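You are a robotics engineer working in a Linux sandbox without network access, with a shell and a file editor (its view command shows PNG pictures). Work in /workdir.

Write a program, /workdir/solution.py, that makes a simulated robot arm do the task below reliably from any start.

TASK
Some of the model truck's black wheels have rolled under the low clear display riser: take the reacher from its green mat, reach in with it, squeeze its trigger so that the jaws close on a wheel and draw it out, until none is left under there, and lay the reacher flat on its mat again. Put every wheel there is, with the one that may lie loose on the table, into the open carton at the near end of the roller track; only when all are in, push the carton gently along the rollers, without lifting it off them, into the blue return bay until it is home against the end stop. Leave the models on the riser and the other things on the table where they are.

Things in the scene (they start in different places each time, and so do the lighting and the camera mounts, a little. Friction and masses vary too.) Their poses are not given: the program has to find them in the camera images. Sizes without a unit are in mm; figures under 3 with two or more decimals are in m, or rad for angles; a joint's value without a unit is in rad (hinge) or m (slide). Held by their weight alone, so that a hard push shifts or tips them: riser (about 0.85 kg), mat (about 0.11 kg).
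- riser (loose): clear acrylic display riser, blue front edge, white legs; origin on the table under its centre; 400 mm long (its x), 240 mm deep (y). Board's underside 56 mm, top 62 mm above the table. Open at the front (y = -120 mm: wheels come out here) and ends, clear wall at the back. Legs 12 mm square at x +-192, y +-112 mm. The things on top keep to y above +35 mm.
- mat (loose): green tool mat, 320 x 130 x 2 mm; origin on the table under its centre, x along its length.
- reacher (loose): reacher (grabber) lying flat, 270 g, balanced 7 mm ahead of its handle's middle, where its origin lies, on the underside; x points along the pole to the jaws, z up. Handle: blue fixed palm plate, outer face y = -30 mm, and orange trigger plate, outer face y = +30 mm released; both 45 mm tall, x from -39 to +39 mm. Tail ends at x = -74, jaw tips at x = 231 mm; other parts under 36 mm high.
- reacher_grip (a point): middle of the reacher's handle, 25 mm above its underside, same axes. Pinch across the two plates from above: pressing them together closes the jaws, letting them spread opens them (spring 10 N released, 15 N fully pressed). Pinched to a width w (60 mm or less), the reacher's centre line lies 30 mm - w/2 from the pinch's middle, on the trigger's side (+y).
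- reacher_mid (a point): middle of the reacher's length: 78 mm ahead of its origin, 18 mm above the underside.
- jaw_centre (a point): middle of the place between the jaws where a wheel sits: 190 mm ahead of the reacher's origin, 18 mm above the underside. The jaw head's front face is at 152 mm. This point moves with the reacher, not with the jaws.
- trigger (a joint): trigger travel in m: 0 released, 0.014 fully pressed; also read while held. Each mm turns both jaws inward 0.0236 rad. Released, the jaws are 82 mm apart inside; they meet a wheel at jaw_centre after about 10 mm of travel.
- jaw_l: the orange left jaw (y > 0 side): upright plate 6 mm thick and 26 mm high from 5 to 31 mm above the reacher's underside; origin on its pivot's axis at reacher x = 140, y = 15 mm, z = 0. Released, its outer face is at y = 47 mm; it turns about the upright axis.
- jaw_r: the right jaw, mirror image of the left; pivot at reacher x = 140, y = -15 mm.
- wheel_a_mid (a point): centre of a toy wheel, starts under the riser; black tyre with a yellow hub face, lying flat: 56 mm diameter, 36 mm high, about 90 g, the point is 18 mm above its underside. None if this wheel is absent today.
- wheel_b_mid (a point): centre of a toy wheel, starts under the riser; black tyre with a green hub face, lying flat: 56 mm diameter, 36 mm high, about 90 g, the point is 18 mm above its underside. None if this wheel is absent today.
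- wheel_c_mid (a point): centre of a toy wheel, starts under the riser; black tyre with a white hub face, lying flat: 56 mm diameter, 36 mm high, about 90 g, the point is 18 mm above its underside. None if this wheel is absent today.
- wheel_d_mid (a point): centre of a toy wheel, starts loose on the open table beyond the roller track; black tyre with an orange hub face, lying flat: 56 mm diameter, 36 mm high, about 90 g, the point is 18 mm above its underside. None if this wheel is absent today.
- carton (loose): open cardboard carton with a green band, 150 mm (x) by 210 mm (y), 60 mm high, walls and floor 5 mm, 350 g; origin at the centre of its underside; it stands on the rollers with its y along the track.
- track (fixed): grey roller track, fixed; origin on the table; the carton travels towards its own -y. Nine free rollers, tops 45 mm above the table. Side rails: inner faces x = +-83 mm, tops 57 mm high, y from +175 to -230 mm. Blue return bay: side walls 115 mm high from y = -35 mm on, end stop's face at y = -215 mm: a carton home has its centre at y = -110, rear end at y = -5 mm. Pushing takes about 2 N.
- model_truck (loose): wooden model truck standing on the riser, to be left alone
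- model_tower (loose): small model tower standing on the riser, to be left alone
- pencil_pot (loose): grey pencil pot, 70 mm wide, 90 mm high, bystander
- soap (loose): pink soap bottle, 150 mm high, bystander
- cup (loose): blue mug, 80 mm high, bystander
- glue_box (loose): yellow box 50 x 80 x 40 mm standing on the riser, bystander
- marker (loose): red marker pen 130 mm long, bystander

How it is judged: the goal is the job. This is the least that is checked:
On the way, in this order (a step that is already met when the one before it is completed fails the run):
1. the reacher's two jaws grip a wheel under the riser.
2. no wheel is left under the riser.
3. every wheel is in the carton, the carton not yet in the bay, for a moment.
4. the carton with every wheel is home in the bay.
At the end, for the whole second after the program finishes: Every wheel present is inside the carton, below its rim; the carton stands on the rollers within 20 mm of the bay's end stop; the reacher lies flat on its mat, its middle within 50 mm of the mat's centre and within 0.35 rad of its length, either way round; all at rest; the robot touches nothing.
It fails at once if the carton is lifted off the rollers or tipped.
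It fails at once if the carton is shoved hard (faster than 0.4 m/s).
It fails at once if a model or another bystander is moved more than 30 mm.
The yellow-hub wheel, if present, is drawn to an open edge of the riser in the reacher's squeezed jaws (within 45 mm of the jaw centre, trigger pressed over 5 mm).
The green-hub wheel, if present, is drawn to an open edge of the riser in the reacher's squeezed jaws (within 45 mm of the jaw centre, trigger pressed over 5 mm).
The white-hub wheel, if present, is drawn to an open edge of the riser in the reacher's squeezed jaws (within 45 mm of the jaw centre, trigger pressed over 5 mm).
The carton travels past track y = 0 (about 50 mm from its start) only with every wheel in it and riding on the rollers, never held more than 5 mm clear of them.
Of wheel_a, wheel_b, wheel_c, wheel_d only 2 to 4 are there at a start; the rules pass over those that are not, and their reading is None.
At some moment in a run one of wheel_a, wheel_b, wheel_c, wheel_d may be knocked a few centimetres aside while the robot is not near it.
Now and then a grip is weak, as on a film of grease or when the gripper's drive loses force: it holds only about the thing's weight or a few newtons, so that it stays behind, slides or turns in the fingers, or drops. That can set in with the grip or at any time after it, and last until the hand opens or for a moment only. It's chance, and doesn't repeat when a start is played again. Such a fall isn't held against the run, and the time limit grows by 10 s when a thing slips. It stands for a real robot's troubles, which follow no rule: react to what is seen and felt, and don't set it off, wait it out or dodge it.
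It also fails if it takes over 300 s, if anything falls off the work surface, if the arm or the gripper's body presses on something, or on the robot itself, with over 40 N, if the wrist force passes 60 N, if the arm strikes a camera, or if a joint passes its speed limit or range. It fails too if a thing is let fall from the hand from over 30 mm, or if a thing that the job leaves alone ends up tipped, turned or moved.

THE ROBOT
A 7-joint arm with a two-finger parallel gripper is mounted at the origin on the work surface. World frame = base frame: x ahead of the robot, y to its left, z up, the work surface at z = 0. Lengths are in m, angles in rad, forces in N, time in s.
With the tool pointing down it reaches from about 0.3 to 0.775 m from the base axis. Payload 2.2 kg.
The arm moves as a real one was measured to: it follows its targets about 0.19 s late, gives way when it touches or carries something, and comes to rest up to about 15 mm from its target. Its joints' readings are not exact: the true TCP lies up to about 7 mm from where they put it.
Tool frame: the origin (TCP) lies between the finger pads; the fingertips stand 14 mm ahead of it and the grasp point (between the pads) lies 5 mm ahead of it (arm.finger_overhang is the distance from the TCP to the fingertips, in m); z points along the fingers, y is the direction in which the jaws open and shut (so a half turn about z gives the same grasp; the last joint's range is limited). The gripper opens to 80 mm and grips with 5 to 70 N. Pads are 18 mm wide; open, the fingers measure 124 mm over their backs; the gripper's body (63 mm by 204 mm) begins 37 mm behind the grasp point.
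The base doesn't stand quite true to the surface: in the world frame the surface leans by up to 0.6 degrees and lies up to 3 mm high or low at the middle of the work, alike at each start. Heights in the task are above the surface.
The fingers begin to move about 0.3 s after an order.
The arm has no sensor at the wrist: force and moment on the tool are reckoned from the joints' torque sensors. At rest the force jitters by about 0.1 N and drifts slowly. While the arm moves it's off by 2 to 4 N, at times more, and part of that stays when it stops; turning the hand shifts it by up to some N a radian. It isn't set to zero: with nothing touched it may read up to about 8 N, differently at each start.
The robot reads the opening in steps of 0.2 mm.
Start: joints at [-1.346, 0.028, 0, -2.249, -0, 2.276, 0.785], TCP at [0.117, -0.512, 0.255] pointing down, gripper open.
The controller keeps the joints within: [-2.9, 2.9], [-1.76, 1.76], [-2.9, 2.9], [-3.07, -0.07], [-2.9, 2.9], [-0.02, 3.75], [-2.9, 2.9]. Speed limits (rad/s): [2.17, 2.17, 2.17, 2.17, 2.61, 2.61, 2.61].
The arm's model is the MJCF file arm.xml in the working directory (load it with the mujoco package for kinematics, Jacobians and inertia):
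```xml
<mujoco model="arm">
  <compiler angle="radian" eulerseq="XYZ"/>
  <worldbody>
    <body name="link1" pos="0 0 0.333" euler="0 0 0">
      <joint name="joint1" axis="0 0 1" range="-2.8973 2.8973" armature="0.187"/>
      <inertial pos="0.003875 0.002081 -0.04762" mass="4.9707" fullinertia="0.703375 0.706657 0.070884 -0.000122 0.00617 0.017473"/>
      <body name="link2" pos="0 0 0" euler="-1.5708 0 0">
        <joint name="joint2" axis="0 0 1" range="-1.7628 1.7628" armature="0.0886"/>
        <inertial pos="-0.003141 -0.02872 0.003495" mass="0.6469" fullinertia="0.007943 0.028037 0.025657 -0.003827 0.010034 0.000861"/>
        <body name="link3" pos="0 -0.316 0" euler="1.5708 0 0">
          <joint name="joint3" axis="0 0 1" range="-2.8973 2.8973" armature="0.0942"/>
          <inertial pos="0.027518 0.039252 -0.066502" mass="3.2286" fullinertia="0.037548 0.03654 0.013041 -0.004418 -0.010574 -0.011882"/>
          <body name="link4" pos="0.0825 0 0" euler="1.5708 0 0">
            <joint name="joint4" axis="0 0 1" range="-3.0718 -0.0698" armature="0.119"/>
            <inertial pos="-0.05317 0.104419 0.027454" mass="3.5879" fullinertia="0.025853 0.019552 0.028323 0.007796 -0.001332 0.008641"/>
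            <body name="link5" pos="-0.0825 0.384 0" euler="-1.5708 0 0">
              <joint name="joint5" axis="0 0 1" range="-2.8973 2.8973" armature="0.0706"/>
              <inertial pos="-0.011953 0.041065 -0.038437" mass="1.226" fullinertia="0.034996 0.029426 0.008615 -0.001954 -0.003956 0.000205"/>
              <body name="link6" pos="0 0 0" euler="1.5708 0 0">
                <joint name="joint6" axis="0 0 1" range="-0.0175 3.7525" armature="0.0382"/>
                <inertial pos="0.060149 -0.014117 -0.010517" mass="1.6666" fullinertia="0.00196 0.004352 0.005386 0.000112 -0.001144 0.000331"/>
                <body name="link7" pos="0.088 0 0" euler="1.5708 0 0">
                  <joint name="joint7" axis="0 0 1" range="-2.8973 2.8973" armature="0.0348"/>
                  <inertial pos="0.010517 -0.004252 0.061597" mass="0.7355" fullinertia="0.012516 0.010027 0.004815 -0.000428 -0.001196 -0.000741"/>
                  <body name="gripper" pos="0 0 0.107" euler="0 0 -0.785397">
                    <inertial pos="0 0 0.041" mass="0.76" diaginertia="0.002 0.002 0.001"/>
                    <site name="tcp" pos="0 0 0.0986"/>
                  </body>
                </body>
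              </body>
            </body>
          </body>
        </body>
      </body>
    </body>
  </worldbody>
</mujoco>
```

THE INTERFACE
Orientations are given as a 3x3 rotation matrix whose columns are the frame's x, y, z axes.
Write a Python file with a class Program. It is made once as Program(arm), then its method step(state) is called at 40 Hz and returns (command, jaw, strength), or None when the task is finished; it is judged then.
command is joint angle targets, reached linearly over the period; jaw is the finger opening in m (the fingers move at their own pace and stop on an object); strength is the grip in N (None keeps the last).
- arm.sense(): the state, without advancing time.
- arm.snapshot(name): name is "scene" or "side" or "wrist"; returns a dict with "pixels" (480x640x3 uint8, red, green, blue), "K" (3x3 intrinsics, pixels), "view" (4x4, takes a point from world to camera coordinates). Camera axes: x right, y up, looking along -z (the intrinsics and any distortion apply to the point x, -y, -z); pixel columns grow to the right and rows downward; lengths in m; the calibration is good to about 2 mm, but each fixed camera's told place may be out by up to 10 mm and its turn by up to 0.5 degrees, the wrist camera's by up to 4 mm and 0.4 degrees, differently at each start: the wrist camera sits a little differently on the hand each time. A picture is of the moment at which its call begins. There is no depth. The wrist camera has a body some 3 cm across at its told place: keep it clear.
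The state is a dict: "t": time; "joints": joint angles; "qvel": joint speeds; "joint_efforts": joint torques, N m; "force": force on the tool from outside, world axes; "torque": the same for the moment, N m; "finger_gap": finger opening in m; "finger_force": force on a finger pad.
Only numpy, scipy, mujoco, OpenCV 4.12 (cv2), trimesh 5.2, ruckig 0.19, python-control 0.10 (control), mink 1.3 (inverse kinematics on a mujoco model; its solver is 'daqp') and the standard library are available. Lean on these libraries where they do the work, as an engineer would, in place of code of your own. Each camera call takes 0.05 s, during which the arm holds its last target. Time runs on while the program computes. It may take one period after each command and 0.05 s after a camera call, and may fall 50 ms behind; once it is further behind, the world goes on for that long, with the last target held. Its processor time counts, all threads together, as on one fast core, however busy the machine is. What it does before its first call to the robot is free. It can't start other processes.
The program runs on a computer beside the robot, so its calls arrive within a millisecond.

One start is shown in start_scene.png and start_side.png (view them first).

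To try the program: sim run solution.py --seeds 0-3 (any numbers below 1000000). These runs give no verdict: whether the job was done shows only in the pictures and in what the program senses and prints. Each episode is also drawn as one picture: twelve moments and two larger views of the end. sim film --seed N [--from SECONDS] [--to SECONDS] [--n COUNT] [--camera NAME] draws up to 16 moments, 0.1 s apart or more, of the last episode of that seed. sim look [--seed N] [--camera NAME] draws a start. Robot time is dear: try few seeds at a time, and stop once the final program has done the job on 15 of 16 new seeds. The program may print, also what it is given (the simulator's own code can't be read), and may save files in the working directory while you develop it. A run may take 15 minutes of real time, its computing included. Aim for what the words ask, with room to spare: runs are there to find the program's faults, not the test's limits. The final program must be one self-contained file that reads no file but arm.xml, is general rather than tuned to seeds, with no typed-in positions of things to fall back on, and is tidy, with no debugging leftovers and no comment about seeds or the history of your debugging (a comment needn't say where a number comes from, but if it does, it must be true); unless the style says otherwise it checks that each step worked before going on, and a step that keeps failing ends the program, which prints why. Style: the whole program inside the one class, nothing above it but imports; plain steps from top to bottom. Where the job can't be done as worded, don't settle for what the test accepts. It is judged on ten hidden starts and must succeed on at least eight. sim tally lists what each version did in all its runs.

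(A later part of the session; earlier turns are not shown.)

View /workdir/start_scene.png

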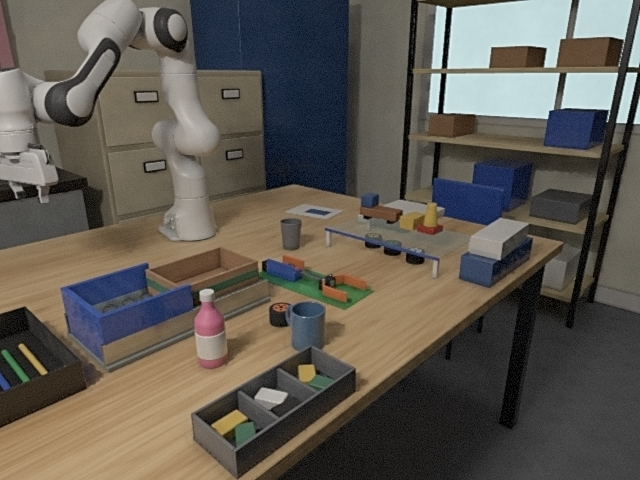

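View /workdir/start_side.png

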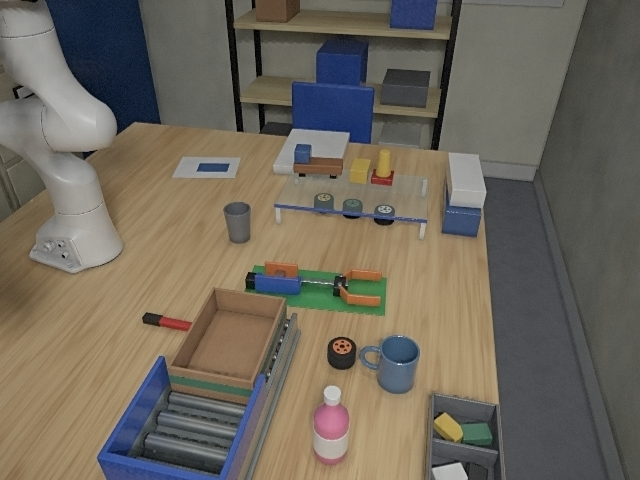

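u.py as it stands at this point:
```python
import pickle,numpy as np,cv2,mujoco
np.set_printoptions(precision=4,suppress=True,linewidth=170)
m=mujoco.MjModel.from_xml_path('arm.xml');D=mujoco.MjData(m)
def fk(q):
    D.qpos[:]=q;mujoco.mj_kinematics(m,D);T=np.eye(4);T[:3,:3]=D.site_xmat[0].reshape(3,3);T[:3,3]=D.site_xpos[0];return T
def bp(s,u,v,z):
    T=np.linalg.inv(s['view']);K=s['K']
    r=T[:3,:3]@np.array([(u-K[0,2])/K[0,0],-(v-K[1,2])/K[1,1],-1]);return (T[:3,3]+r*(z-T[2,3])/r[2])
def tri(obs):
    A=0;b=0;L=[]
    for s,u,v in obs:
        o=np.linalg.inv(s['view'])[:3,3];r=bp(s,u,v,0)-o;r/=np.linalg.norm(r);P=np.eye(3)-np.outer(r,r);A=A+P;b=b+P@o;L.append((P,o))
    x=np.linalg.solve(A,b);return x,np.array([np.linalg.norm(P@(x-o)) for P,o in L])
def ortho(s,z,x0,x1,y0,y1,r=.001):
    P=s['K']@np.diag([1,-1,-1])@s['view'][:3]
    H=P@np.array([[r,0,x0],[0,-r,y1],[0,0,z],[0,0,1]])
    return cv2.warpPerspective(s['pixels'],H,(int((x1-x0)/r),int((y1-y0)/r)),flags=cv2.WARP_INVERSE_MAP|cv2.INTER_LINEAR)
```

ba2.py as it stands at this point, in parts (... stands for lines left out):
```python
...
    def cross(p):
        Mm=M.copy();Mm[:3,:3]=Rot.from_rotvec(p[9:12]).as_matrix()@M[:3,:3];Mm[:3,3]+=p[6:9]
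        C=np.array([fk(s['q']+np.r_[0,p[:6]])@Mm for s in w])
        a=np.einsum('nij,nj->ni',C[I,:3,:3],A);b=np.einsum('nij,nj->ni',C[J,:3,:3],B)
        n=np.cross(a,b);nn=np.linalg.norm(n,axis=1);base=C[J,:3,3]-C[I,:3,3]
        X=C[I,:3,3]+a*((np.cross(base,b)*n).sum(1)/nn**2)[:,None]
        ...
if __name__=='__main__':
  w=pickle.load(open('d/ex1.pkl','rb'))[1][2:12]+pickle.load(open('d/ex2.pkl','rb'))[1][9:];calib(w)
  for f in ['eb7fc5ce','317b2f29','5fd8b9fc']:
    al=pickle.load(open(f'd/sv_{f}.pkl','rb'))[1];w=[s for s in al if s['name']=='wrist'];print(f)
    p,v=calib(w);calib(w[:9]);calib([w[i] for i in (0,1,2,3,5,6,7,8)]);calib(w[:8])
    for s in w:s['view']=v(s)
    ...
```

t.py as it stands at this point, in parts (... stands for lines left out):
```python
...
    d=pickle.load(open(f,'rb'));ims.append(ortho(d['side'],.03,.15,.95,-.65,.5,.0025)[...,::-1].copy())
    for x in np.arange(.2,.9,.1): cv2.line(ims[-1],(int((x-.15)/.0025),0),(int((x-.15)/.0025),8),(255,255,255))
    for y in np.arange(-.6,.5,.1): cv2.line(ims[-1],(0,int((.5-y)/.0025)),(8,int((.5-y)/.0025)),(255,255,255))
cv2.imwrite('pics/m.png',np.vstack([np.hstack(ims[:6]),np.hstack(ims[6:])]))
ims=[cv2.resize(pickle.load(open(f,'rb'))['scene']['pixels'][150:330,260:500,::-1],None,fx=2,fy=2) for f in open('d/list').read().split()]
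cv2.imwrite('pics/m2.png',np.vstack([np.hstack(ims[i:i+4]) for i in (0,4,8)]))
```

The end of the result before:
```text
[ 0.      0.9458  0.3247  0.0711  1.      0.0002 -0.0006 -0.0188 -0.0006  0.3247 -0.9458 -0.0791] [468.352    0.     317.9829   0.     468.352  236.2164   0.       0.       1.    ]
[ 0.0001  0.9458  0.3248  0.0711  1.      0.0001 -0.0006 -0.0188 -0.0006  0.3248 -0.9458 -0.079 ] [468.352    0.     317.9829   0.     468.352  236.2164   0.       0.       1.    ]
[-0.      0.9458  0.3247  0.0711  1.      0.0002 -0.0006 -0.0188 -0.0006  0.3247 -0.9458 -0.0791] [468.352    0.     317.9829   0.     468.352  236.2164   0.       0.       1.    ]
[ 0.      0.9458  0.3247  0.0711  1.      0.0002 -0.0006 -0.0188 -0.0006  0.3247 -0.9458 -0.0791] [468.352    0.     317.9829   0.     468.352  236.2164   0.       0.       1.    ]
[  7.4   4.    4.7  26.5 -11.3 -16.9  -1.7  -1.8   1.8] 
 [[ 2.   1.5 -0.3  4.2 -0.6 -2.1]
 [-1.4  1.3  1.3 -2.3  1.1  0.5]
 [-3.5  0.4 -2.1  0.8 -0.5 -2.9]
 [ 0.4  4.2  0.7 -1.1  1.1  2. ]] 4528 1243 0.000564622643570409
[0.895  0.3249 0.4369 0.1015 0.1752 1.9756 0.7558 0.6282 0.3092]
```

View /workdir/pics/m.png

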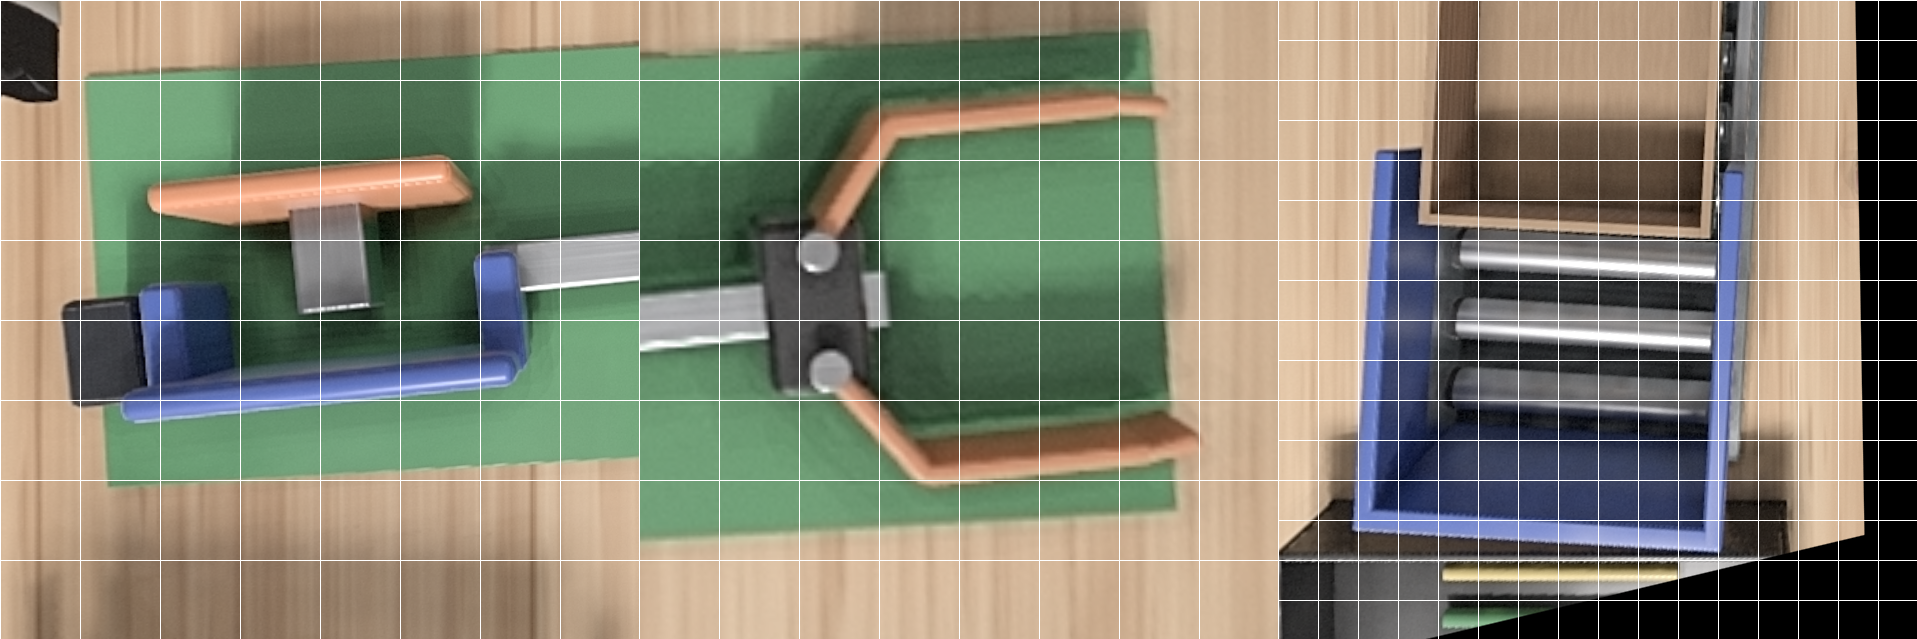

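```bash
cd /workdir; cat > solution.py <<'E'
import collections
import itertools

import cv2
import mink
import mujoco
import numpy as np
import ruckig
from scipy.optimize import least_squares
from scipy.spatial.transform import Rotation


class Program:
    """Fetches the wheels from under the riser with the reacher, boxes them, and sends the carton home.

    Everything is reckoned in the table's frame (z = 0 on the surface). A thing's pose is (x, y, yaw);
    the hand always points down, and its pose is (x, y, z, yaw).
    """

    class Trouble(Exception):
        """A step did not work out; the job looks again and retries."""

    TICK = 0.025
    LAG_TICKS = 8
    # This arm's joint zero errors and the table's lean and height under its base,
    # fitted to wrist camera pictures from many poses.
    JOINT_ZERO = np.array([0.0, 0.0074, 0.0040, 0.0047, 0.0265, -0.0113, -0.0169])
    TABLE_LEAN = (-0.0018, -0.0018, 0.0)
    TABLE_DROP = 0.0017

    REACH = 0.775
    CLEAR_Z = 0.18  # TCP height that clears everything on the table
    GRIP_Z = 0.032  # TCP height above the underside of the wheel or reacher it holds
    OPEN = 0.08

    BALANCE = 0.007  # the reacher is pinched at its balance point
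    JAW_AHEAD = 0.190 - BALANCE
    HOLD_GAP = 0.0592  # holds the reacher with its jaws open
    SKIM = 0.009  # the reacher's height under the riser
    HOP = 0.050  # the reacher's height over wheels
    PORCH = -0.070  # how far before the riser's edge wheels are set down

    WHEEL_R = 0.028
    WHEEL_H = 0.036
    PICK_GAP = 0.072
    RELEASE_GAP = 0.064
    CARTON_FLOOR = 0.050
    CARTON_RIM = 0.105
    CARTON_HOME = -0.110

    def __init__(self, arm):
        cv2.setNumThreads(1)
        self.arm = arm
        self.model = mujoco.MjModel.from_xml_path("arm.xml")
        self.data = mujoco.MjData(self.model)
        self.ik = mink.Configuration(self.model)
        self.tcp_task = mink.FrameTask("tcp", "site", 1.0, 1.0, lm_damping=1e-6)
        self.elbow_task = mink.PostureTask(self.model, cost=[0, 0, 0.02, 0, 0, 0, 0])
        self.elbow_task.set_target(np.zeros(7))
        self.base = self.rigid(Rotation.from_rotvec(self.TABLE_LEAN), (0, 0, self.TABLE_DROP))
        self.targets = collections.deque(maxlen=self.LAG_TICKS + 1)
        self.forces = collections.deque(maxlen=4)
        self.bias = np.zeros(7)
        self.jaw, self.strength = self.OPEN, 20.0
        self.mount = None
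        self.steps = self.job()

    def step(self, state):
        self.state = state
        self.forces.append(state["force"])
        try:
            next(self.steps)
        except StopIteration:
            return None
        except self.Trouble as why:
            print(f"Giving up at {state['t']:.0f} s: {why}")
            return None
        return self.servo(), self.jaw, self.strength

    # ------------------------------------------------------------------ the job

    def job(self):
        self.ik.update(self.state["joints"] + self.JOINT_ZERO)
        self.pose = self.measured_pose()
        yield from self.survey()

        failures = collections.Counter()
        while True:
            if not self.reacher_on_mat() and not (self.under and self.reacher_level):
                name, work = "laying the reacher on its mat", self.return_reacher()
            elif self.loose and self.reacher_on_mat():
                name, work = "boxing the wheels", self.box_wheels()
            elif self.under:
                name, work = "drawing the wheels out", self.draw_wheels()
            else:
                break
            try:
                yield from work
            except self.Trouble as why:
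                print(f"{self.state['t']:.0f} s, {name}: {why}")
                failures[name] += 1
                if failures[name] > 5:
                    raise self.Trouble(f"{name} keeps failing ({why})")
            yield from self.look_for_wheels()

        yield from self.look_at_carton()
        if len(self.boxed) < self.wheel_count:
            raise self.Trouble(f"only {len(self.boxed)} of {self.wheel_count} wheels are in the carton, "
                               "and the rest cannot be found")
        yield from self.push_carton_home()
        print(f"Done at {self.state['t']:.0f} s: {len(self.boxed)} wheels in the carton, carton home.")

    def survey(self):
        """Find things roughly with the side camera, then exactly with the wrist camera, calibrating it on the way."""
        side = self.picture("side")
        self.mat = self.find_mat(side)
        self.riser = self.find_riser(side)
        bay = self.biggest_patch(side, self.blue, 0.115, "return bay").mean(axis=0)
        self.front_of_bay = bay + 0.55 * (self.mat[:2] - bay)

        shots = [(yield from self.look(bay + (0.03, 0), 0.36, 0.0))]
        shots += yield from self.sweep()
        scene = self.picture("scene")
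        for ahead, z, turn in ((0.10, 0.30, 0.0), (-0.02, 0.20, -1.0), (-0.04, 0.17, 0.0)):
            shots.append((yield from self.look(self.at(self.mat, (ahead, 0)), z, turn)))
        self.calibrate_wrist_camera(shots)

        self.track = self.find_track(shots[0])
        self.mat = self.find_mat(shots[2])
        self.riser = self.find_riser(shots[3])
        self.reacher = self.find_reacher(shots[4], self.mat[:2])
        self.reacher_level = True
        self.carton = np.append(self.at(self.track, (0, 0.05)), self.track[2])
        self.boxed = []
        self.sort_wheels(shots[1:4], scene)
        self.wheel_count = len(self.under) + len(self.loose)
        self.bystanders = self.map_bystanders(shots)
        print(f"{len(self.under)} wheels under the riser, {len(self.loose)} loose.")

    def sweep(self):
        """Three wrist pictures that cover the table: beside the track, around the mat, under the riser."""
        yaw = self.riser[2] + np.pi / 2
        beside_track = (self.mat[0] + 0.02, self.front_of_bay[1] + 0.06)
        shots = []
        for spot in (beside_track, self.mat[:2] + (0, 0.11), self.at(self.riser, (0, 0.13))):
            shots.append((yield from self.look(spot, 0.36, yaw)))
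        return shots

    def look_for_wheels(self):
        shots = yield from self.sweep()
        self.mat = self.find_mat(shots[1])
        self.sort_wheels(shots, self.picture("scene"))

    # ------------------------------------------------------------------ the reacher

    def draw_wheels(self):
        """Draw out the wheels from the far lane to the near one, leaving each in front of the riser."""
        wheels = sorted(zip(self.under, self.tyre_pixels), key=lambda w: -self.within(self.riser, w[0])[0])
        lanes = [self.within(self.riser, wheel)[0] for wheel, _ in wheels]
        parked = list(self.loose)
        limit = 0.115
        yield from self.take_reacher()
        try:
            yield from self.lift_reacher()
            for i, (wheel, pixels) in enumerate(wheels):
                lane, depth = self.within(self.riser, wheel)
                others = np.array(lanes[i + 1:])
                if len(others):
                    lane += np.clip(0.086 - (lane - others.max()), 0, 0.005)
                entry = self.at(self.riser, (lane, self.PORCH))
                if any(np.linalg.norm(p - entry) < 0.082 for p in parked):
                    break
                yield from self.carry(self.reacher_at(lane, self.PORCH, self.HOP), 0.25)
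                yield from self.carry(self.reacher_at(lane, self.PORCH, self.SKIM), 0.10)
                if not self.tyre_still_there(pixels):
                    print(f"{self.state['t']:.0f} s: a wheel has moved; looking again.")
                    yield from self.lift_reacher()
                    break
                spot = min(limit, max(lane, 0.1 * len(others), others.max(initial=-1) + 0.1))
                drawn = yield from self.draw_wheel(lane, depth, spot)
                yield from self.lift_reacher()
                if not drawn:
                    break
                parked.append(self.at(self.riser, (spot, self.PORCH)))
                limit = spot - 0.1
            else:
                drawn = True
            yield from self.lay_reacher()
        except self.Trouble:
            yield from self.set_reacher_down()
            raise

    def draw_wheel(self, lane, depth, spot):
        yield from self.carry(self.reacher_at(lane, min(depth, 0.150), self.SKIM), 0.12)
        gap = yield from self.grip(0.040, 28)
        if gap > 0.055:
            raise self.Trouble("the trigger would not squeeze")
        caught = gap > 0.0468
        if caught:
            yield from self.carry(self.reacher_at(lane, self.PORCH, self.SKIM), 0.10, squeezed=True)
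            yield from self.carry(self.reacher_at(spot, self.PORCH, self.SKIM), 0.08, squeezed=True)
            caught = self.state["finger_gap"] > 0.0468
        yield from self.grip(self.HOLD_GAP, 20)
        return caught

    def return_reacher(self):
        yield from self.take_reacher()
        try:
            yield from self.lift_reacher()
            yield from self.lay_reacher()
        except self.Trouble:
            yield from self.set_reacher_down()
            raise

    def take_reacher(self):
        yield from self.look_at_reacher()
        xy, yaw = self.at(self.reacher, (self.BALANCE, 0)), self.wrist_yaw(self.reacher, self.reacher[2])
        yield from self.move((*xy, 0.085, yaw))
        yield from self.settle()
        try:
            yield from self.move((*xy, self.GRIP_Z + 0.001, yaw), 0.08, limit=10)
            yield from self.settle()
            yield from self.grip(self.HOLD_GAP, 20)
            self.handle_outline = self.blue(self.picture("wrist")["pixels"])
            if not self.holding_reacher():
                raise self.Trouble("no firm hold on the reacher's handle")
        except self.Trouble:
            yield from self.let_go(self.OPEN)
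            raise

    def lift_reacher(self):
        """Raise the reacher above the wheels, first backing its jaws out from under the riser."""
        x, y, _, yaw = self.pose
        overlap = self.within(self.riser, self.at((x, y, yaw), (self.JAW_AHEAD, 0)))[1] - self.PORCH
        if overlap > 0.015:
            yield from self.carry((x, y, self.GRIP_Z + self.SKIM, yaw), 0.10)
            x, y = self.at((x, y, yaw), (-overlap, 0))
            yield from self.carry((x, y, self.GRIP_Z + self.SKIM, yaw), 0.12)
        yield from self.carry((x, y, self.GRIP_Z + self.HOP, yaw), 0.12)

    def lay_reacher(self):
        turn = self.mat[2] + np.pi * round((self.pose[3] - np.pi / 4 - self.mat[2]) / np.pi)
        xy = self.at((*self.mat[:2], turn), (self.BALANCE - 0.078, 0))
        yield from self.carry((*xy, self.GRIP_Z + self.HOP, turn), 0.25)
        yield from self.set_reacher_down()
        if not self.reacher_on_mat():
            print(f"{self.state['t']:.0f} s: the reacher is not square on its mat yet.")

    def set_reacher_down(self):
        """Lower the reacher where it is, let go of it and see how it lies."""
        x, y, z, yaw = self.pose
        self.reacher_level = z < self.GRIP_Z + 2 * self.SKIM
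        yield from self.lower(self.GRIP_Z + 0.001)
        yield from self.let_go(self.OPEN)
        self.reacher = np.append(self.at((x, y, yaw), (-self.BALANCE, 0)), yaw)
        yield from self.look_at_reacher()
        self.reacher_level |= self.reacher_on_mat()

    def carry(self, pose, speed, squeezed=False):
        """Move with the reacher in hand, feeling for it all the way and looking at it at the end."""
        held = (lambda: self.state["finger_gap"] < 0.055) if squeezed else self.holding_reacher
        yield from self.move(pose, speed, limit=14, held=held)
        yield from self.settle(0.003)
        if not squeezed and self.handle_shift() > 20:
            raise self.Trouble("the reacher has slipped in the fingers")

    def holding_reacher(self):
        return self.state["finger_gap"] > 0.055 and self.state["finger_force"] > 6

    def handle_shift(self):
        """How far, in wrist camera pixels, the blue handle has moved since it was gripped."""
        now = self.blue(self.picture("wrist")["pixels"])
        if now.sum() < 0.5 * self.handle_outline.sum():
            return np.inf
        return np.linalg.norm(np.argwhere(now).mean(axis=0) - np.argwhere(self.handle_outline).mean(axis=0))

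    def reacher_at(self, lane, depth, height):
        """The hand pose that puts the reacher's jaw centre at a place in the riser's frame."""
        xy = self.at(self.riser, (lane, depth - self.JAW_AHEAD))
        return (*xy, self.GRIP_Z + height, self.wrist_yaw(xy, self.riser[2] + np.pi / 2))

    def reacher_on_mat(self):
        off_centre = np.linalg.norm(self.at(self.reacher, (0.078, 0)) - self.mat[:2])
        return off_centre < 0.035 and abs(np.sin(self.reacher[2] - self.mat[2])) < 0.22

    def look_at_reacher(self):
        """Measure the reacher from straight above its handle."""
        for _ in range(3):
            expected = self.reacher
            shot = yield from self.look(self.at(expected, (0.03, 0)), self.CLEAR_Z, expected[2])
            try:
                self.reacher = self.find_reacher(shot, expected[:2])
            except self.Trouble:
                shot = yield from self.look(self.mat[:2] + (0, 0.16), 0.40, self.riser[2] + np.pi / 2)
                self.reacher = self.find_reacher(shot, expected[:2])
                continue
            if np.linalg.norm(self.at(self.reacher, (0.03, 0)) - self.at(expected, (0.03, 0))) < 0.018:
                return
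        raise self.Trouble("cannot make out how the reacher lies")

    # ------------------------------------------------------------------ wheels and carton

    def box_wheels(self):
        yield from self.look_at_carton()
        while self.loose:
            count = len(self.boxed)
            yield from self.pick_wheel(self.loose.pop())
            yield from self.place_wheel()
            yield from self.look_at_carton()
            if len(self.boxed) <= count:
                raise self.Trouble("the wheel is not to be seen in the carton")

    def pick_wheel(self, wheel):
        shot = yield from self.look(wheel, self.CLEAR_Z + 0.02, self.pick_yaw(wheel), back=0.04)
        seen = self.find_wheels(shot, self.WHEEL_H, wheel, 0.11)
        if not seen:
            raise self.Trouble("the wheel is no longer where it was seen")
        wheel = min(seen, key=lambda w: np.linalg.norm(w - wheel))
        yaw = self.pick_yaw(wheel)
        self.jaw = self.PICK_GAP
        yield from self.move((*wheel, 0.13, yaw))
        yield from self.settle()
        try:
            yield from self.move((*wheel, self.GRIP_Z, yaw), 0.12, limit=9)
            yield from self.settle()
            yield from self.grip(0.040, 30)
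            if not self.holding_wheel():
                raise self.Trouble("no firm hold on the wheel")
            yield from self.move((*wheel, self.CARTON_RIM + self.GRIP_Z + 0.022, yaw), 0.25, held=self.holding_wheel)
        except self.Trouble:
            if self.state["finger_gap"] > 0.045:
                yield from self.lower(self.GRIP_Z + 0.002)
            yield from self.let_go(self.PICK_GAP)
            raise

    def place_wheel(self):
        xy, yaw = self.place_in_carton()
        yield from self.move((*xy, self.pose[2], yaw))
        yield from self.settle()
        if self.state["finger_gap"] < 0.045:
            yield from self.let_go(self.OPEN)
            raise self.Trouble("the wheel fell on the way to the carton")
        yield from self.lower(self.CARTON_FLOOR + self.GRIP_Z + 0.002)
        yield from self.let_go(self.RELEASE_GAP)

    def holding_wheel(self):
        return self.state["finger_gap"] > 0.050 and self.state["finger_force"] > 12

    def pick_yaw(self, wheel):
        """The turn of the hand that leaves room all round for picking a wheel up."""
        obstacles = self.obstacles(self.loose)
        bearing = np.arctan2(wheel[1], wheel[0])
        yaws = bearing + np.arange(-1.8, 3.0, 0.05)
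        room = np.array([self.hand_room(obstacles, (*wheel, yaw), 0.0, self.PICK_GAP) for yaw in yaws])
        return yaws[np.argmax(np.minimum(room, 0.02) - 0.002 * abs(yaws - self.track[2]))]

    def place_in_carton(self):
        """A free place for the next wheel, as near as may be to one of four that leave room for the rest."""
        obstacles = self.obstacles([])
        obstacles = obstacles[np.linalg.norm(obstacles[:, :2] - self.carton[:2], axis=1) < 0.18]
        slots = np.array([(-0.034, -0.041), (0.034, -0.041), (-0.034, 0.041), (0.034, 0.041)])
        others = [(x, y) for x in np.linspace(-0.036, 0.036, 9) for y in np.linspace(-0.064, 0.064, 17)]
        best = None
        for spot, turn in itertools.product([*slots, *others], (0.0, np.pi / 2)):
            xy, yaw = self.at(self.carton, spot), self.carton[2] + turn
            room = min([self.hand_room(obstacles, (*xy, yaw), self.CARTON_FLOOR, self.RELEASE_GAP)]
                       + [np.linalg.norm(xy - other) - 2 * self.WHEEL_R for other in self.boxed])
            merit = min(room, 0.004) - 0.02 * np.linalg.norm(slots - spot, axis=1).min()
            if best is None or merit > best[0] + 1e-6:
                best = merit, xy, yaw
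        return best[1:]

    def look_at_carton(self):
        shot = yield from self.look(self.at(self.carton, (0.045, 0)), 0.30, self.track[2])
        self.carton = self.find_carton(shot)
        seen = self.find_wheels(shot, self.CARTON_FLOOR + self.WHEEL_H, self.carton[:2], 0.15)
        self.boxed = [w for w in seen if np.all(abs(self.within(self.carton, w)) < (0.07, 0.10))]

    def push_carton_home(self):
        """Push on the carton's rear wall with both fingers until the end stop is felt, then check by eye."""
        yaw, z = self.track[2] + np.pi / 2, 0.093
        behind = 0.105 + 0.010  # the carton's half length and the fingers' half width
        for _ in range(3):
            start = self.at(self.track, (0, self.within(self.track, self.carton[:2])[1] + behind + 0.02))
            goal = self.at(self.track, (0, self.CARTON_HOME + behind - 0.008))
            self.jaw = 0.04
            yield from self.move((*start, 0.15, yaw))
            yield from self.lower(z)
            try:
                yield from self.move((*goal, z, yaw), 0.045, limit=8)
                yield from self.wait(0.3)
            except self.Trouble:
                pass
            x, y = self.at((*self.measured_pose()[:2], yaw), (0.015, 0))
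            yield from self.move((x, y, z, yaw), 0.05)
            yield from self.move((x, y, self.CLEAR_Z, yaw))
            self.carton[:2] = self.at((x, y, yaw), (-behind - 0.015, 0))
            yield from self.look_at_carton()
            if self.within(self.track, self.carton[:2])[1] < self.CARTON_HOME + 0.008:
                return
        raise self.Trouble("the carton will not go home")

    # ------------------------------------------------------------------ room for the hand

    def obstacles(self, wheels):
        """Points (x, y, height) on the outline of everything the hand could meet."""
        ring = np.array([(np.cos(a), np.sin(a)) for a in np.linspace(0, 2 * np.pi, 36)]) * self.WHEEL_R
        parts = [(self.at(self.carton, self.outline(-0.070, 0.070, -0.100, 0.100)), self.CARTON_RIM),
                 (self.at(self.carton, self.outline(-0.075, 0.075, -0.105, 0.105)), self.CARTON_RIM),
                 (self.at(self.track, self.outline(-0.095, 0.095, -0.230, 0.175)), 0.057),
                 (self.at(self.track, self.outline(0.083, 0.092, -0.225, -0.035)), 0.118),
                 (self.at(self.track, self.outline(-0.092, -0.083, -0.225, -0.035)), 0.118),
                 (self.at(self.riser, self.outline(-0.200, 0.200, 0.0, 0.240)), 0.068),
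                 (self.at(self.reacher, self.outline(-0.074, 0.150, -0.030, 0.030)), 0.047),
                 (self.at(self.reacher, self.outline(0.150, 0.231, -0.047, 0.047)), 0.033)]
        parts += [(w + ring, self.WHEEL_H) for w in wheels]
        parts += [(w + ring, self.CARTON_FLOOR + self.WHEEL_H) for w in self.boxed]
        return np.vstack([self.bystanders] + [np.c_[xy, np.full(len(xy), top)] for xy, top in parts])

    def hand_room(self, obstacles, place, floor, gap):
        """The least sideways room around the hand when it is down on a wheel that lies at the given height."""
        xy = self.within(place, obstacles[:, :2])
        boxes = (((0, 0), (0.011, gap / 2 + 0.016), 0.014),  # fingertips
                 ((0, 0), (0.012, gap / 2 + 0.021), 0.045),  # finger roots
                 ((0, 0), (0.032, 0.102), 0.060),  # gripper body
                 (self.mount[:2, 3] * (1, -1), (0.018, 0.018), 0.088))  # camera
        room = 1.0
        for centre, half, underside in boxes:
            outside = abs(xy[obstacles[:, 2] > floor + underside] - centre) - half
            room = min(room, outside.max(axis=1).min(initial=1.0))
        return room

    def map_bystanders(self, shots):
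        """Points (x, y, height) on the other things: places in the air that no picture sees the table through."""
        found = []
        for level in (0.025, 0.062, 0.092):
            views = [self.plan_view(shot, level, cell=0.004) for shot in shots]
            seen = np.array([view[1] for view in views])
            wood = np.array([self.wood(view[0]) for view in views])
            solid = (seen.sum(axis=0) >= 1) & ~(seen & wood).any(axis=0)
            xy = views[0][2][cv2.morphologyEx(solid.astype(np.uint8), cv2.MORPH_OPEN, np.ones((2, 2))) > 0]
            known = ((abs(self.within(self.mat, xy)) < (0.19, 0.085)).all(axis=1)
                     | (abs(self.within(self.track, xy)) < (0.110, 0.24)).all(axis=1)
                     | (abs(self.within(self.riser, xy) - (0, 0.15)) < (0.21, 0.17)).all(axis=1))
            for wheel in self.loose:
                known |= np.linalg.norm(xy - wheel, axis=1) < self.WHEEL_R + 0.008
            found.append(np.c_[xy[~known], np.full((~known).sum(), level)])
        return np.vstack(found)

    # ------------------------------------------------------------------ seeing

    def look(self, spot, z, yaw, back=0.0):
        """Take a wrist picture with the camera above a spot (or `back` beyond it), the TCP at height z."""
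        yaw = self.wrist_yaw(spot, yaw)
        xy = self.at((*spot, yaw), (back - 0.071, -0.019))
        xy *= min(1.0, (self.REACH - 0.15 * z) / np.linalg.norm(xy))
        self.jaw = self.OPEN
        yield from self.move((*xy, z, yaw))
        yield from self.settle(0.006)
        return self.picture("wrist")

    def picture(self, name):
        hand = self.hand(self.arm.sense()["joints"])
        told_hand = self.kinematics(self.arm.sense()["joints"])
        shot = self.arm.snapshot(name)
        told_camera = np.linalg.inv(shot["view"])
        if name != "wrist":
            return dict(shot, camera=self.base @ told_camera)
        if self.mount is None:
            self.mount = np.linalg.inv(told_hand) @ told_camera
        return dict(shot, hand=hand, camera=hand @ self.mount)

    def calibrate_wrist_camera(self, shots):
        """Adjust the camera's place on the hand until the rays to matching features meet, most of them on the table."""
        sift = cv2.SIFT_create(900, contrastThreshold=0.01, edgeThreshold=8, enable_precise_upscale=True)
        features = []
        for shot in shots:
            keys, descriptors = sift.detectAndCompute(cv2.cvtColor(shot["pixels"][:360], cv2.COLOR_RGB2GRAY), None)
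            rays = np.c_[cv2.KeyPoint_convert(keys), np.ones(len(keys))] @ np.linalg.inv(shot["K"]).T * (1, -1, -1)
            features.append((rays / np.linalg.norm(rays, axis=1, keepdims=True), descriptors))
        pairs = [(i, j, features[i][0][best.queryIdx], features[j][0][best.trainIdx])
                 for i, j in itertools.combinations(range(len(shots)), 2)
                 for best, second in cv2.BFMatcher().knnMatch(features[i][1], features[j][1], k=2)
                 if best.distance < 0.75 * second.distance]
        first, second, rays_a, rays_b = map(np.array, zip(*pairs))
        hands = np.array([shot["hand"] for shot in shots])

        def mount(change):
            return self.mount @ self.rigid(Rotation.from_rotvec(change[3:]), change[:3])

        def meet(change):
            cameras = hands @ mount(change)
            a = np.einsum("nij,nj->ni", cameras[first, :3, :3], rays_a)
            b = np.einsum("nij,nj->ni", cameras[second, :3, :3], rays_b)
            baseline = cameras[second, :3, 3] - cameras[first, :3, 3]
            normal = np.cross(a, b)
            sine = np.linalg.norm(normal, axis=1) + 1e-9
            height = cameras[first, 2, 3] + a[:, 2] * (np.cross(baseline, b) * normal).sum(axis=1) / sine ** 2
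            return (normal * baseline).sum(axis=1) / sine, height, sine

        spread, change = np.array([0.002] * 3 + [0.004] * 3), np.zeros(6)
        for noise, slab in ((0.002, 0.0), (0.0007, 0.006), (0.0004, 0.003)):
            miss, height, sine = meet(change)
            good = (abs(miss) < 5 * noise) & (height > -0.02) & (height < 0.15) & (sine > 0.1)
            on_table = good & (abs(height) < slab)

            def residuals(change):
                miss, height, sine = meet(change)
                r = np.r_[miss[good], (height * sine)[on_table]] / noise
                return np.r_[np.sign(r) * np.sqrt(np.log1p(r * r)), change / spread]

            change = least_squares(residuals, change, x_scale=spread, ftol=1e-4).x
        self.mount = mount(change)
        for shot in shots:
            shot["camera"] = shot["hand"] @ self.mount

    def plan_view(self, shot, z, frame=(0.5, 0.0, 0.0), half=(0.4, 0.65), cell=0.002):
        """The picture laid on the level plane at height z: its colours, which cells are seen, and their (x, y)."""
        u, v = np.meshgrid(*(np.arange(-h, h + cell / 2, cell) for h in half))
        xy = self.at(frame, np.dstack([u, v]))
        pixel = self.project(shot, np.dstack([xy, np.full(u.shape, z)])).astype(np.float32)
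        image = cv2.remap(shot["pixels"], pixel, None, cv2.INTER_LINEAR, borderMode=cv2.BORDER_REPLICATE)
        last_row = 360 if "hand" in shot else 479  # the fingers fill the bottom of the wrist picture
        return image, ((pixel >= 0) & (pixel <= (639, last_row))).all(axis=2), xy

    def patches(self, shot, colour, z, **window):
        """The connected patches of a colour within the arm's reach, each as an array of (x, y)."""
        image, seen, xy = self.plan_view(shot, z, **window)
        mask = colour(image) & seen & (np.linalg.norm(xy, axis=2) < self.REACH + 0.09)
        count, labels, stats, _ = cv2.connectedComponentsWithStats(cv2.dilate(mask.astype(np.uint8), np.ones((3, 3))))
        return [xy[(labels == i) & mask] for i in range(1, count) if stats[i, cv2.CC_STAT_AREA] > 150]

    def biggest_patch(self, shot, colour, z, name, **window):
        patches = self.patches(shot, colour, z, **window)
        if not patches:
            raise self.Trouble(f"cannot see the {name}")
        return max(patches, key=len)

    def find_mat(self, shot):
        """The reacher may cut the mat's green in two, so all green patches near the biggest count."""
        biggest = self.biggest_patch(shot, self.green, 0.002, "mat")
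        for patches in ([p for p in self.patches(shot, self.green, 0.002)
                         if np.linalg.norm(p.mean(axis=0) - biggest.mean(axis=0)) < 0.2], [biggest]):
            pose, length, width = self.bounding_box(np.vstack(patches))
            if 0.27 < length < 0.36 and 0.09 < width < 0.16:
                return pose
        raise self.Trouble("cannot make out the mat")

    def find_riser(self, shot):
        """The middle of the riser's blue front edge, with y pointing in under the board."""
        for patch in self.patches(shot, self.blue, 0.059):
            pose, length, width = self.bounding_box(patch)
            if length > 0.3 and width < 0.04:
                if self.within(pose, self.mat[:2])[1] > 0:
                    pose[2] += np.pi
                return pose
        raise self.Trouble("cannot see the riser's front edge")

    def find_track(self, shot):
        """From above the bay, its walls' tops make a U that opens towards the track's +y."""
        walls = self.biggest_patch(shot, self.blue, 0.115, "return bay", cell=0.001)
        pose = self.bounding_box(walls)[0]
        turns = pose[2] + np.pi / 2 * np.arange(4)
        rim_cells = [(self.within((*pose[:2], turn), walls)[:, 1] > 0.080).sum() for turn in turns]
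        pose[2] = self.wrapped(turns[np.argmin(rim_cells)])
        return np.append(self.at(pose, (0, 0.130)), pose[2])

    def find_reacher(self, shot, near):
        """The blue palm plate is 100 mm long, and its two stubs point towards the trigger."""
        best = None
        for patch in self.patches(shot, self.blue, 0.046, frame=(*near, 0.0), half=(0.22, 0.22), cell=0.0007):
            patch = patch[self.within(self.riser, patch)[:, 1] < -0.006]
            if len(patch) < 300:
                continue
            pose, length, width = self.bounding_box(patch)
            local = self.within(pose, patch)
            if local[abs(local[:, 0]) < 0.03, 1].sum() > 0:
                pose[2] += np.pi
            pose = np.append(self.at(pose, (0, 0.030 - width / 2)), self.wrapped(pose[2]))
            distance = np.linalg.norm(pose[:2] - near)
            if 0.09 < length < 0.125 and 0.02 < width < 0.06 and (best is None or distance < best[0]):
                best = distance, pose
        if best is None:
            raise self.Trouble("cannot see the reacher's handle")
        return best[1]

    def find_carton(self, shot):
        """Match the inner and outer edges of the carton's rim, between the rails."""
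        along = self.within(self.track, self.carton[:2])[1]
        centre = self.at(self.track, (0, along))
        best = None
        for yaw in self.track[2] + np.arange(-0.07, 0.071, 0.01):
            image, _, xy = self.plan_view(shot, self.CARTON_RIM, (*centre, yaw), (0.090, 0.170), 0.001)
            shade = np.log(image.astype(np.float32) + 10)
            sides = np.linalg.norm(cv2.blur(cv2.Sobel(shade, -1, 1, 0), (1, 180)), axis=2)
            ends = np.linalg.norm(cv2.blur(cv2.Sobel(shade, -1, 0, 1), (120, 1)), axis=2)
            score = sum(np.sqrt(np.minimum(np.roll(edges, shift, axis), 1.5))
                        for edges, axis, shifts in ((sides, 1, (-75, -70, 70, 75)), (ends, 0, (-105, -100, 100, 105)))
                        for shift in shifts)[107:-107, 78:-78]
            if best is None or score.max() > best[0]:
                best = score.max(), np.append(xy[107:-107, 78:-78].reshape(-1, 2)[score.argmax()], yaw)
        return best[1]

    def find_wheels(self, shot, z, centre, radius):
        """Wheels whose top is at height z: a bright hub inside a dark tyre, in every direction from the centre."""
        cell = 0.001
        image, seen, xy = self.plan_view(shot, z, (*centre, 0.0), (radius, radius), cell)
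        shade = np.log(image.max(axis=2).astype(np.float32) + 10)
        u, v = np.meshgrid(*[np.arange(-26, 27) * cell] * 2)
        r, sector = np.hypot(u, v), np.floor(np.arctan2(v, u) / (np.pi / 4)) % 8
        contrasts = []
        for k in range(8):
            hub, tyre = (sector == k) & (r > 0.0145) & (r < 0.0185), (sector == k) & (r > 0.020) & (r < 0.025)
            contrasts.append(cv2.filter2D(shade, -1, hub / hub.sum() - tyre / tyre.sum()))
        score = np.min(contrasts, axis=0) * cv2.erode(seen.astype(np.uint8), np.ones((31, 31)))
        peaks = np.argwhere((score > 0.12) & (score == cv2.dilate(score, np.ones((41, 41)))))
        return [xy[row, column] for row, column in peaks]

    def sort_wheels(self, shots, scene):
        """Tell the wheels under the riser from those that can be picked up, and note how the former look."""
        sightings = []
        for shot in shots:
            below = shot["camera"][:2, 3]
            sightings += [(np.linalg.norm(w - below), w) for w in self.find_wheels(shot, self.WHEEL_H, below, 0.30)]
        wheels = []
        for _, wheel in sorted(sightings, key=lambda s: s[0]):
            boxed = (abs(self.within(self.carton, wheel)) < (0.10, 0.13)).all()
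            if not boxed and np.linalg.norm(wheel) < self.REACH + 0.09 and all(
                    np.linalg.norm(wheel - w) > 0.045 for w in wheels):
                wheels.append(wheel)
        covered = [self.within(self.riser, w)[1] > -0.045 for w in wheels]
        self.under = [w for w, c in zip(wheels, covered) if c]
        self.loose = [w for w, c in zip(wheels, covered) if not c]
        self.tyre_pixels = self.find_tyre_pixels(scene)

    def find_tyre_pixels(self, scene):
        """For each wheel under the riser, the dark pixels it covers in the scene camera's picture."""
        masks = np.zeros((len(self.under), 480, 640), np.uint8)
        angles = np.linspace(0, 2 * np.pi, 24)
        for mask, (x, y) in zip(masks, self.under):
            rims = [(x + self.WHEEL_R * np.cos(a), y + self.WHEEL_R * np.sin(a), z)
                    for a in angles for z in (0, self.WHEEL_H)]
            hull = cv2.convexHull(np.round(self.project(scene, np.array(rims)) * 16).astype(np.int32))
            cv2.fillConvexPoly(mask, hull, 1, shift=4)
        if not self.under:
            return []
        brightness, pixels = self.relative_brightness(scene), np.argwhere(masks.any(axis=0))
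        shift = min(itertools.product(range(-9, 10), repeat=2), key=lambda s: brightness[tuple((pixels + s).T)].sum())
        covered = [np.argwhere(mask) + shift for mask in masks]
        return [p[brightness[tuple(p.T)] < 0.62] for p in covered]

    def tyre_still_there(self, pixels):
        """The wrist camera cannot see past the held reacher, so the scene camera checks for a knocked wheel."""
        brightness = self.relative_brightness(self.picture("scene"))[tuple(pixels.T)]
        return (brightness > 0.72).sum() <= 0.14 * len(pixels)

    @staticmethod
    def relative_brightness(shot):
        value = shot["pixels"].max(axis=2).astype(np.float32)
        return value / (cv2.morphologyEx(cv2.blur(value, (5, 5)), cv2.MORPH_CLOSE, np.ones((31, 31))) + 1)

    @staticmethod
    def blue(image):
        r, g, b = np.moveaxis(image.astype(np.float32), -1, 0)
        return (b > 1.3 * r + 4) & (b > 1.25 * g + 4)

    @staticmethod
    def green(image):
        r, g, b = np.moveaxis(image.astype(np.float32), -1, 0)
        return (g > 1.2 * r + 4) & (g > 1.15 * b + 4)

    @staticmethod
    def wood(image):
        r, g, b = np.moveaxis(image.astype(np.float32), -1, 0)
        return (r > 1.2 * b + 6) & (g > 1.06 * b) & (r > g) & (r < 1.45 * g)

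    @staticmethod
    def project(shot, points):
        camera = shot["camera"]
        image = (points - camera[:3, 3]) @ camera[:3, :3] * (1, -1, -1) @ shot["K"].T
        return image[..., :2] / np.maximum(image[..., 2:], 1e-3)

    # ------------------------------------------------------------------ moving

    def move(self, goal, speed=0.35, limit=25, held=None):
        """Go in a straight line; stop and report if the force changes by `limit` newtons or `held` turns false."""
        plan, path = ruckig.InputParameter(4), ruckig.Trajectory(4)
        plan.current_position, plan.target_position = list(self.pose), list(map(float, goal))
        plan.max_velocity = [speed] * 3 + [min(1.3, 4 * speed)]
        plan.max_acceleration = [2.5 * speed] * 3 + [2.5]
        plan.max_jerk = [12 * speed] * 3 + [12.0]
        plan.synchronization = ruckig.Synchronization.Phase
        ruckig.Ruckig(4).calculate(plan, path)
        at_rest = np.mean(self.forces, axis=0)
        for t in np.arange(0, path.duration + self.LAG_TICKS * self.TICK, self.TICK):
            self.pose = np.array(path.at_time(min(t + self.TICK, path.duration))[0])
            yield
            if np.linalg.norm(np.mean(self.forces, axis=0) - at_rest) > limit:
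                self.pose = self.measured_pose()
                self.targets.clear()
                raise self.Trouble("the hand ran into something")
            if held is not None and not held():
                raise self.Trouble("the grip gave way")

    def lower(self, z):
        """Go straight down to height z, or until something bears the hand."""
        try:
            yield from self.move((*self.pose[:2], z, self.pose[3]), 0.10, limit=9)
        except self.Trouble:
            pass
        yield from self.settle()

    def let_go(self, gap):
        yield from self.grip(gap, 20)
        yield from self.move((*self.pose[:2], max(self.pose[2], self.CLEAR_Z - 0.04), self.pose[3]), 0.25, limit=35)

    def grip(self, gap, strength):
        """Order an opening and wait for the fingers to stop; returns the opening they stopped at."""
        self.jaw, self.strength = gap, strength
        yield from self.wait(0.4)
        gaps = collections.deque(maxlen=7)
        for _ in range(80):
            gaps.append(self.state["finger_gap"])
            if len(gaps) == gaps.maxlen and np.ptp(gaps) < 0.0003:
                break
            yield
        return self.state["finger_gap"]

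    def settle(self, tolerance=0.0012):
        for _ in range(50):
            off = np.linalg.norm((self.measured_pose() - self.pose)[:3])
            if off < tolerance and abs(self.state["qvel"]).max() < 0.025:
                return
            yield

    def wait(self, seconds):
        for _ in range(round(seconds / self.TICK)):
            yield

    def servo(self):
        """Joint targets for the present pose, with a PI correction for the arm's friction and sag."""
        x, y, z, yaw = self.pose
        goal = np.linalg.inv(self.base) @ self.rigid(Rotation.from_euler("xz", (np.pi, yaw)), (x, y, z))
        self.tcp_task.set_target(mink.SE3.from_matrix(goal))
        for _ in range(2):
            self.ik.integrate_inplace(mink.solve_ik(self.ik, [self.tcp_task, self.elbow_task], 1.0, "daqp", 1e-6), 1.0)
        self.targets.append(self.ik.q - self.JOINT_ZERO)
        error = self.targets[0] - self.state["joints"]
        self.bias = np.clip(self.bias + 4.0 * self.TICK * error, -0.07, 0.07)
        return self.targets[-1] + self.bias + 0.7 * error

    def kinematics(self, joints):
        self.data.qpos[:] = joints
        mujoco.mj_kinematics(self.model, self.data)
        tcp = self.data.site("tcp")
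        return self.rigid(Rotation.from_matrix(tcp.xmat.reshape(3, 3)), tcp.xpos)

    def hand(self, joints):
        return self.base @ self.kinematics(joints + self.JOINT_ZERO)

    def measured_pose(self):
        hand = self.hand(self.state["joints"])
        return np.append(hand[:3, 3], self.wrist_yaw(hand[:2, 3], np.arctan2(hand[1, 0], hand[0, 0])))

    def wrist_yaw(self, spot, yaw):
        """The same turn, counted from the middle of the last joint's range at that spot."""
        middle = np.arctan2(spot[1], spot[0]) + np.pi / 4
        return middle + self.wrapped(yaw - middle)

    # ------------------------------------------------------------------ geometry

    @staticmethod
    def at(pose, local):
        """Points given in a thing's frame, on the table."""
        c, s = np.cos(pose[2]), np.sin(pose[2])
        return np.asarray(local) @ np.array([[c, s], [-s, c]]) + pose[:2]

    @staticmethod
    def within(pose, points):
        """Points on the table, in a thing's frame."""
        c, s = np.cos(pose[2]), np.sin(pose[2])
        return (np.asarray(points) - pose[:2]) @ np.array([[c, -s], [s, c]])

    @staticmethod
    def bounding_box(points):
        """The tightest rectangle: its pose, with x along its length, then its length and width."""
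        centre, (a, b), angle = cv2.minAreaRect(points.astype(np.float32))
        yaw = np.radians(angle + 90 * (b > a))
        return np.array([*centre, (yaw + np.pi / 2) % np.pi - np.pi / 2]), max(a, b), min(a, b)

    @staticmethod
    def outline(x0, x1, y0, y1):
        xs, ys = np.arange(x0, x1, 0.005), np.arange(y0, y1, 0.005)
        return np.array([(x, y) for x in xs for y in (y0, y1)] + [(x, y) for x in (x0, x1) for y in ys])

    @staticmethod
    def rigid(rotation, position):
        matrix = np.eye(4)
        matrix[:3, :3], matrix[:3, 3] = rotation.as_matrix(), position
        return matrix

    @staticmethod
    def wrapped(angle):
        return (angle + np.pi) % (2 * np.pi) - np.pi
E
cat > t.py <<'E'
from u import *
import solution,time
P=solution.Program(None)
for f in open('d/list').read().split():
    s=pickle.load(open(f,'rb'))['side'];s['camera']=P.base@np.linalg.inv(s['view'])
    P.mat=P.find_mat(s);print(P.mat,P.find_riser(s),P.biggest_patch(s,P.blue,.115,'').mean(0))
ims=[]
for f in ['eb7fc5ce','317b2f29','5fd8b9fc']:
    al=pickle.load(open(f'd/sv_{f}.pkl','rb'))[1];w=[s for s in al if s['name']=='wrist']
    P.mount=np.linalg.inv(fk(w[0]['q']))@np.linalg.inv(w[0]['view']);M0=P.mount.copy()
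    for s in w: s['hand']=P.hand(s['q'])
    t=time.process_time();sh=[w[i] for i in (0,1,2,3,5,7,6)];P.calibrate_wrist_camera(sh);print(f,(P.mount-M0)[:3,3]*1000,time.process_time()-t)
    for s in w: s['camera']=s['hand']@P.mount
    P.mat=P.find_mat(w[2]);P.riser=P.find_riser(w[3]);P.track=P.find_track(w[0]);print(P.mat,P.riser,P.track)
    for i in (2,5,6,7,11): print(' reacher',P.find_reacher(w[i],P.mat[:2]))
    P.reacher=P.find_reacher(w[6],P.mat[:2])
    P.carton=np.append(P.at(P.track,(0,.05)),P.track[2])
    for i in (0,1,10): t=time.process_time();c=P.find_carton(w[i]);print(' carton',P.within(P.track,c[:2]),c[2]-P.track[2],time.process_time()-t)
    for s in w: print('  ',np.array(P.find_wheels(s,.036,s['camera'][:2,3],.3)).ravel())
    sc=[s for s in al if s['name']=='scene'][1];sc['camera']=P.base@np.linalg.inv(sc['view'])
    t=time.process_time();P.sort_wheels(w[1:4],sc);print(P.under,P.loose,[len(p) for p in P.tyre_pixels],time.process_time()-t)
    P.boxed=[];P.bystanders=P.map_bystanders(sh);wh=P.loose.pop();y=P.pick_yaw(wh);print(y,P.hand_room(P.obstacles([]),(*wh,y),0,.072))
    t=time.process_time();print(P.place_in_carton(),time.process_time()-t)
    im=np.zeros((900,600,3),np.uint8)
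    for x,y,z in sorted(P.obstacles([wh]).tolist(),key=lambda r:r[2]): cv2.circle(im,(int((x-.25)*900),int((.4-y)*900)),2,(255,0,0) if z<.04 else (0,255,0) if z<.08 else (0,0,255),-1)
    px=sc['pixels'][...,::-1].copy()
    for p in P.tyre_pixels: px[tuple(p.T)]=(0,0,255)
    im[:200,:400]=cv2.resize(px[215:265,340:440],None,fx=4,fy=4,interpolation=0)
    ims.append(im)
cv2.imwrite('pics/m.png',np.hstack(ims))
E
OMP_NUM_THREADS=1 python t.py
```

View /workdir/pics/m.png

```text
Traceback (most recent call last):
  File "/workdir/t.py", line 6, in <module>
    P.mat=P.find_mat(s);print(P.mat,P.find_riser(s),P.biggest_patch(s,P.blue,.115,'').mean(0))
                                    ~~~~~~~~~~~~^^^
  File "/workdir/solution.py", line 557, in find_riser
    raise self.Trouble("cannot see the riser's front edge")
solution.Program.Trouble: cannot see the riser's front edge
```

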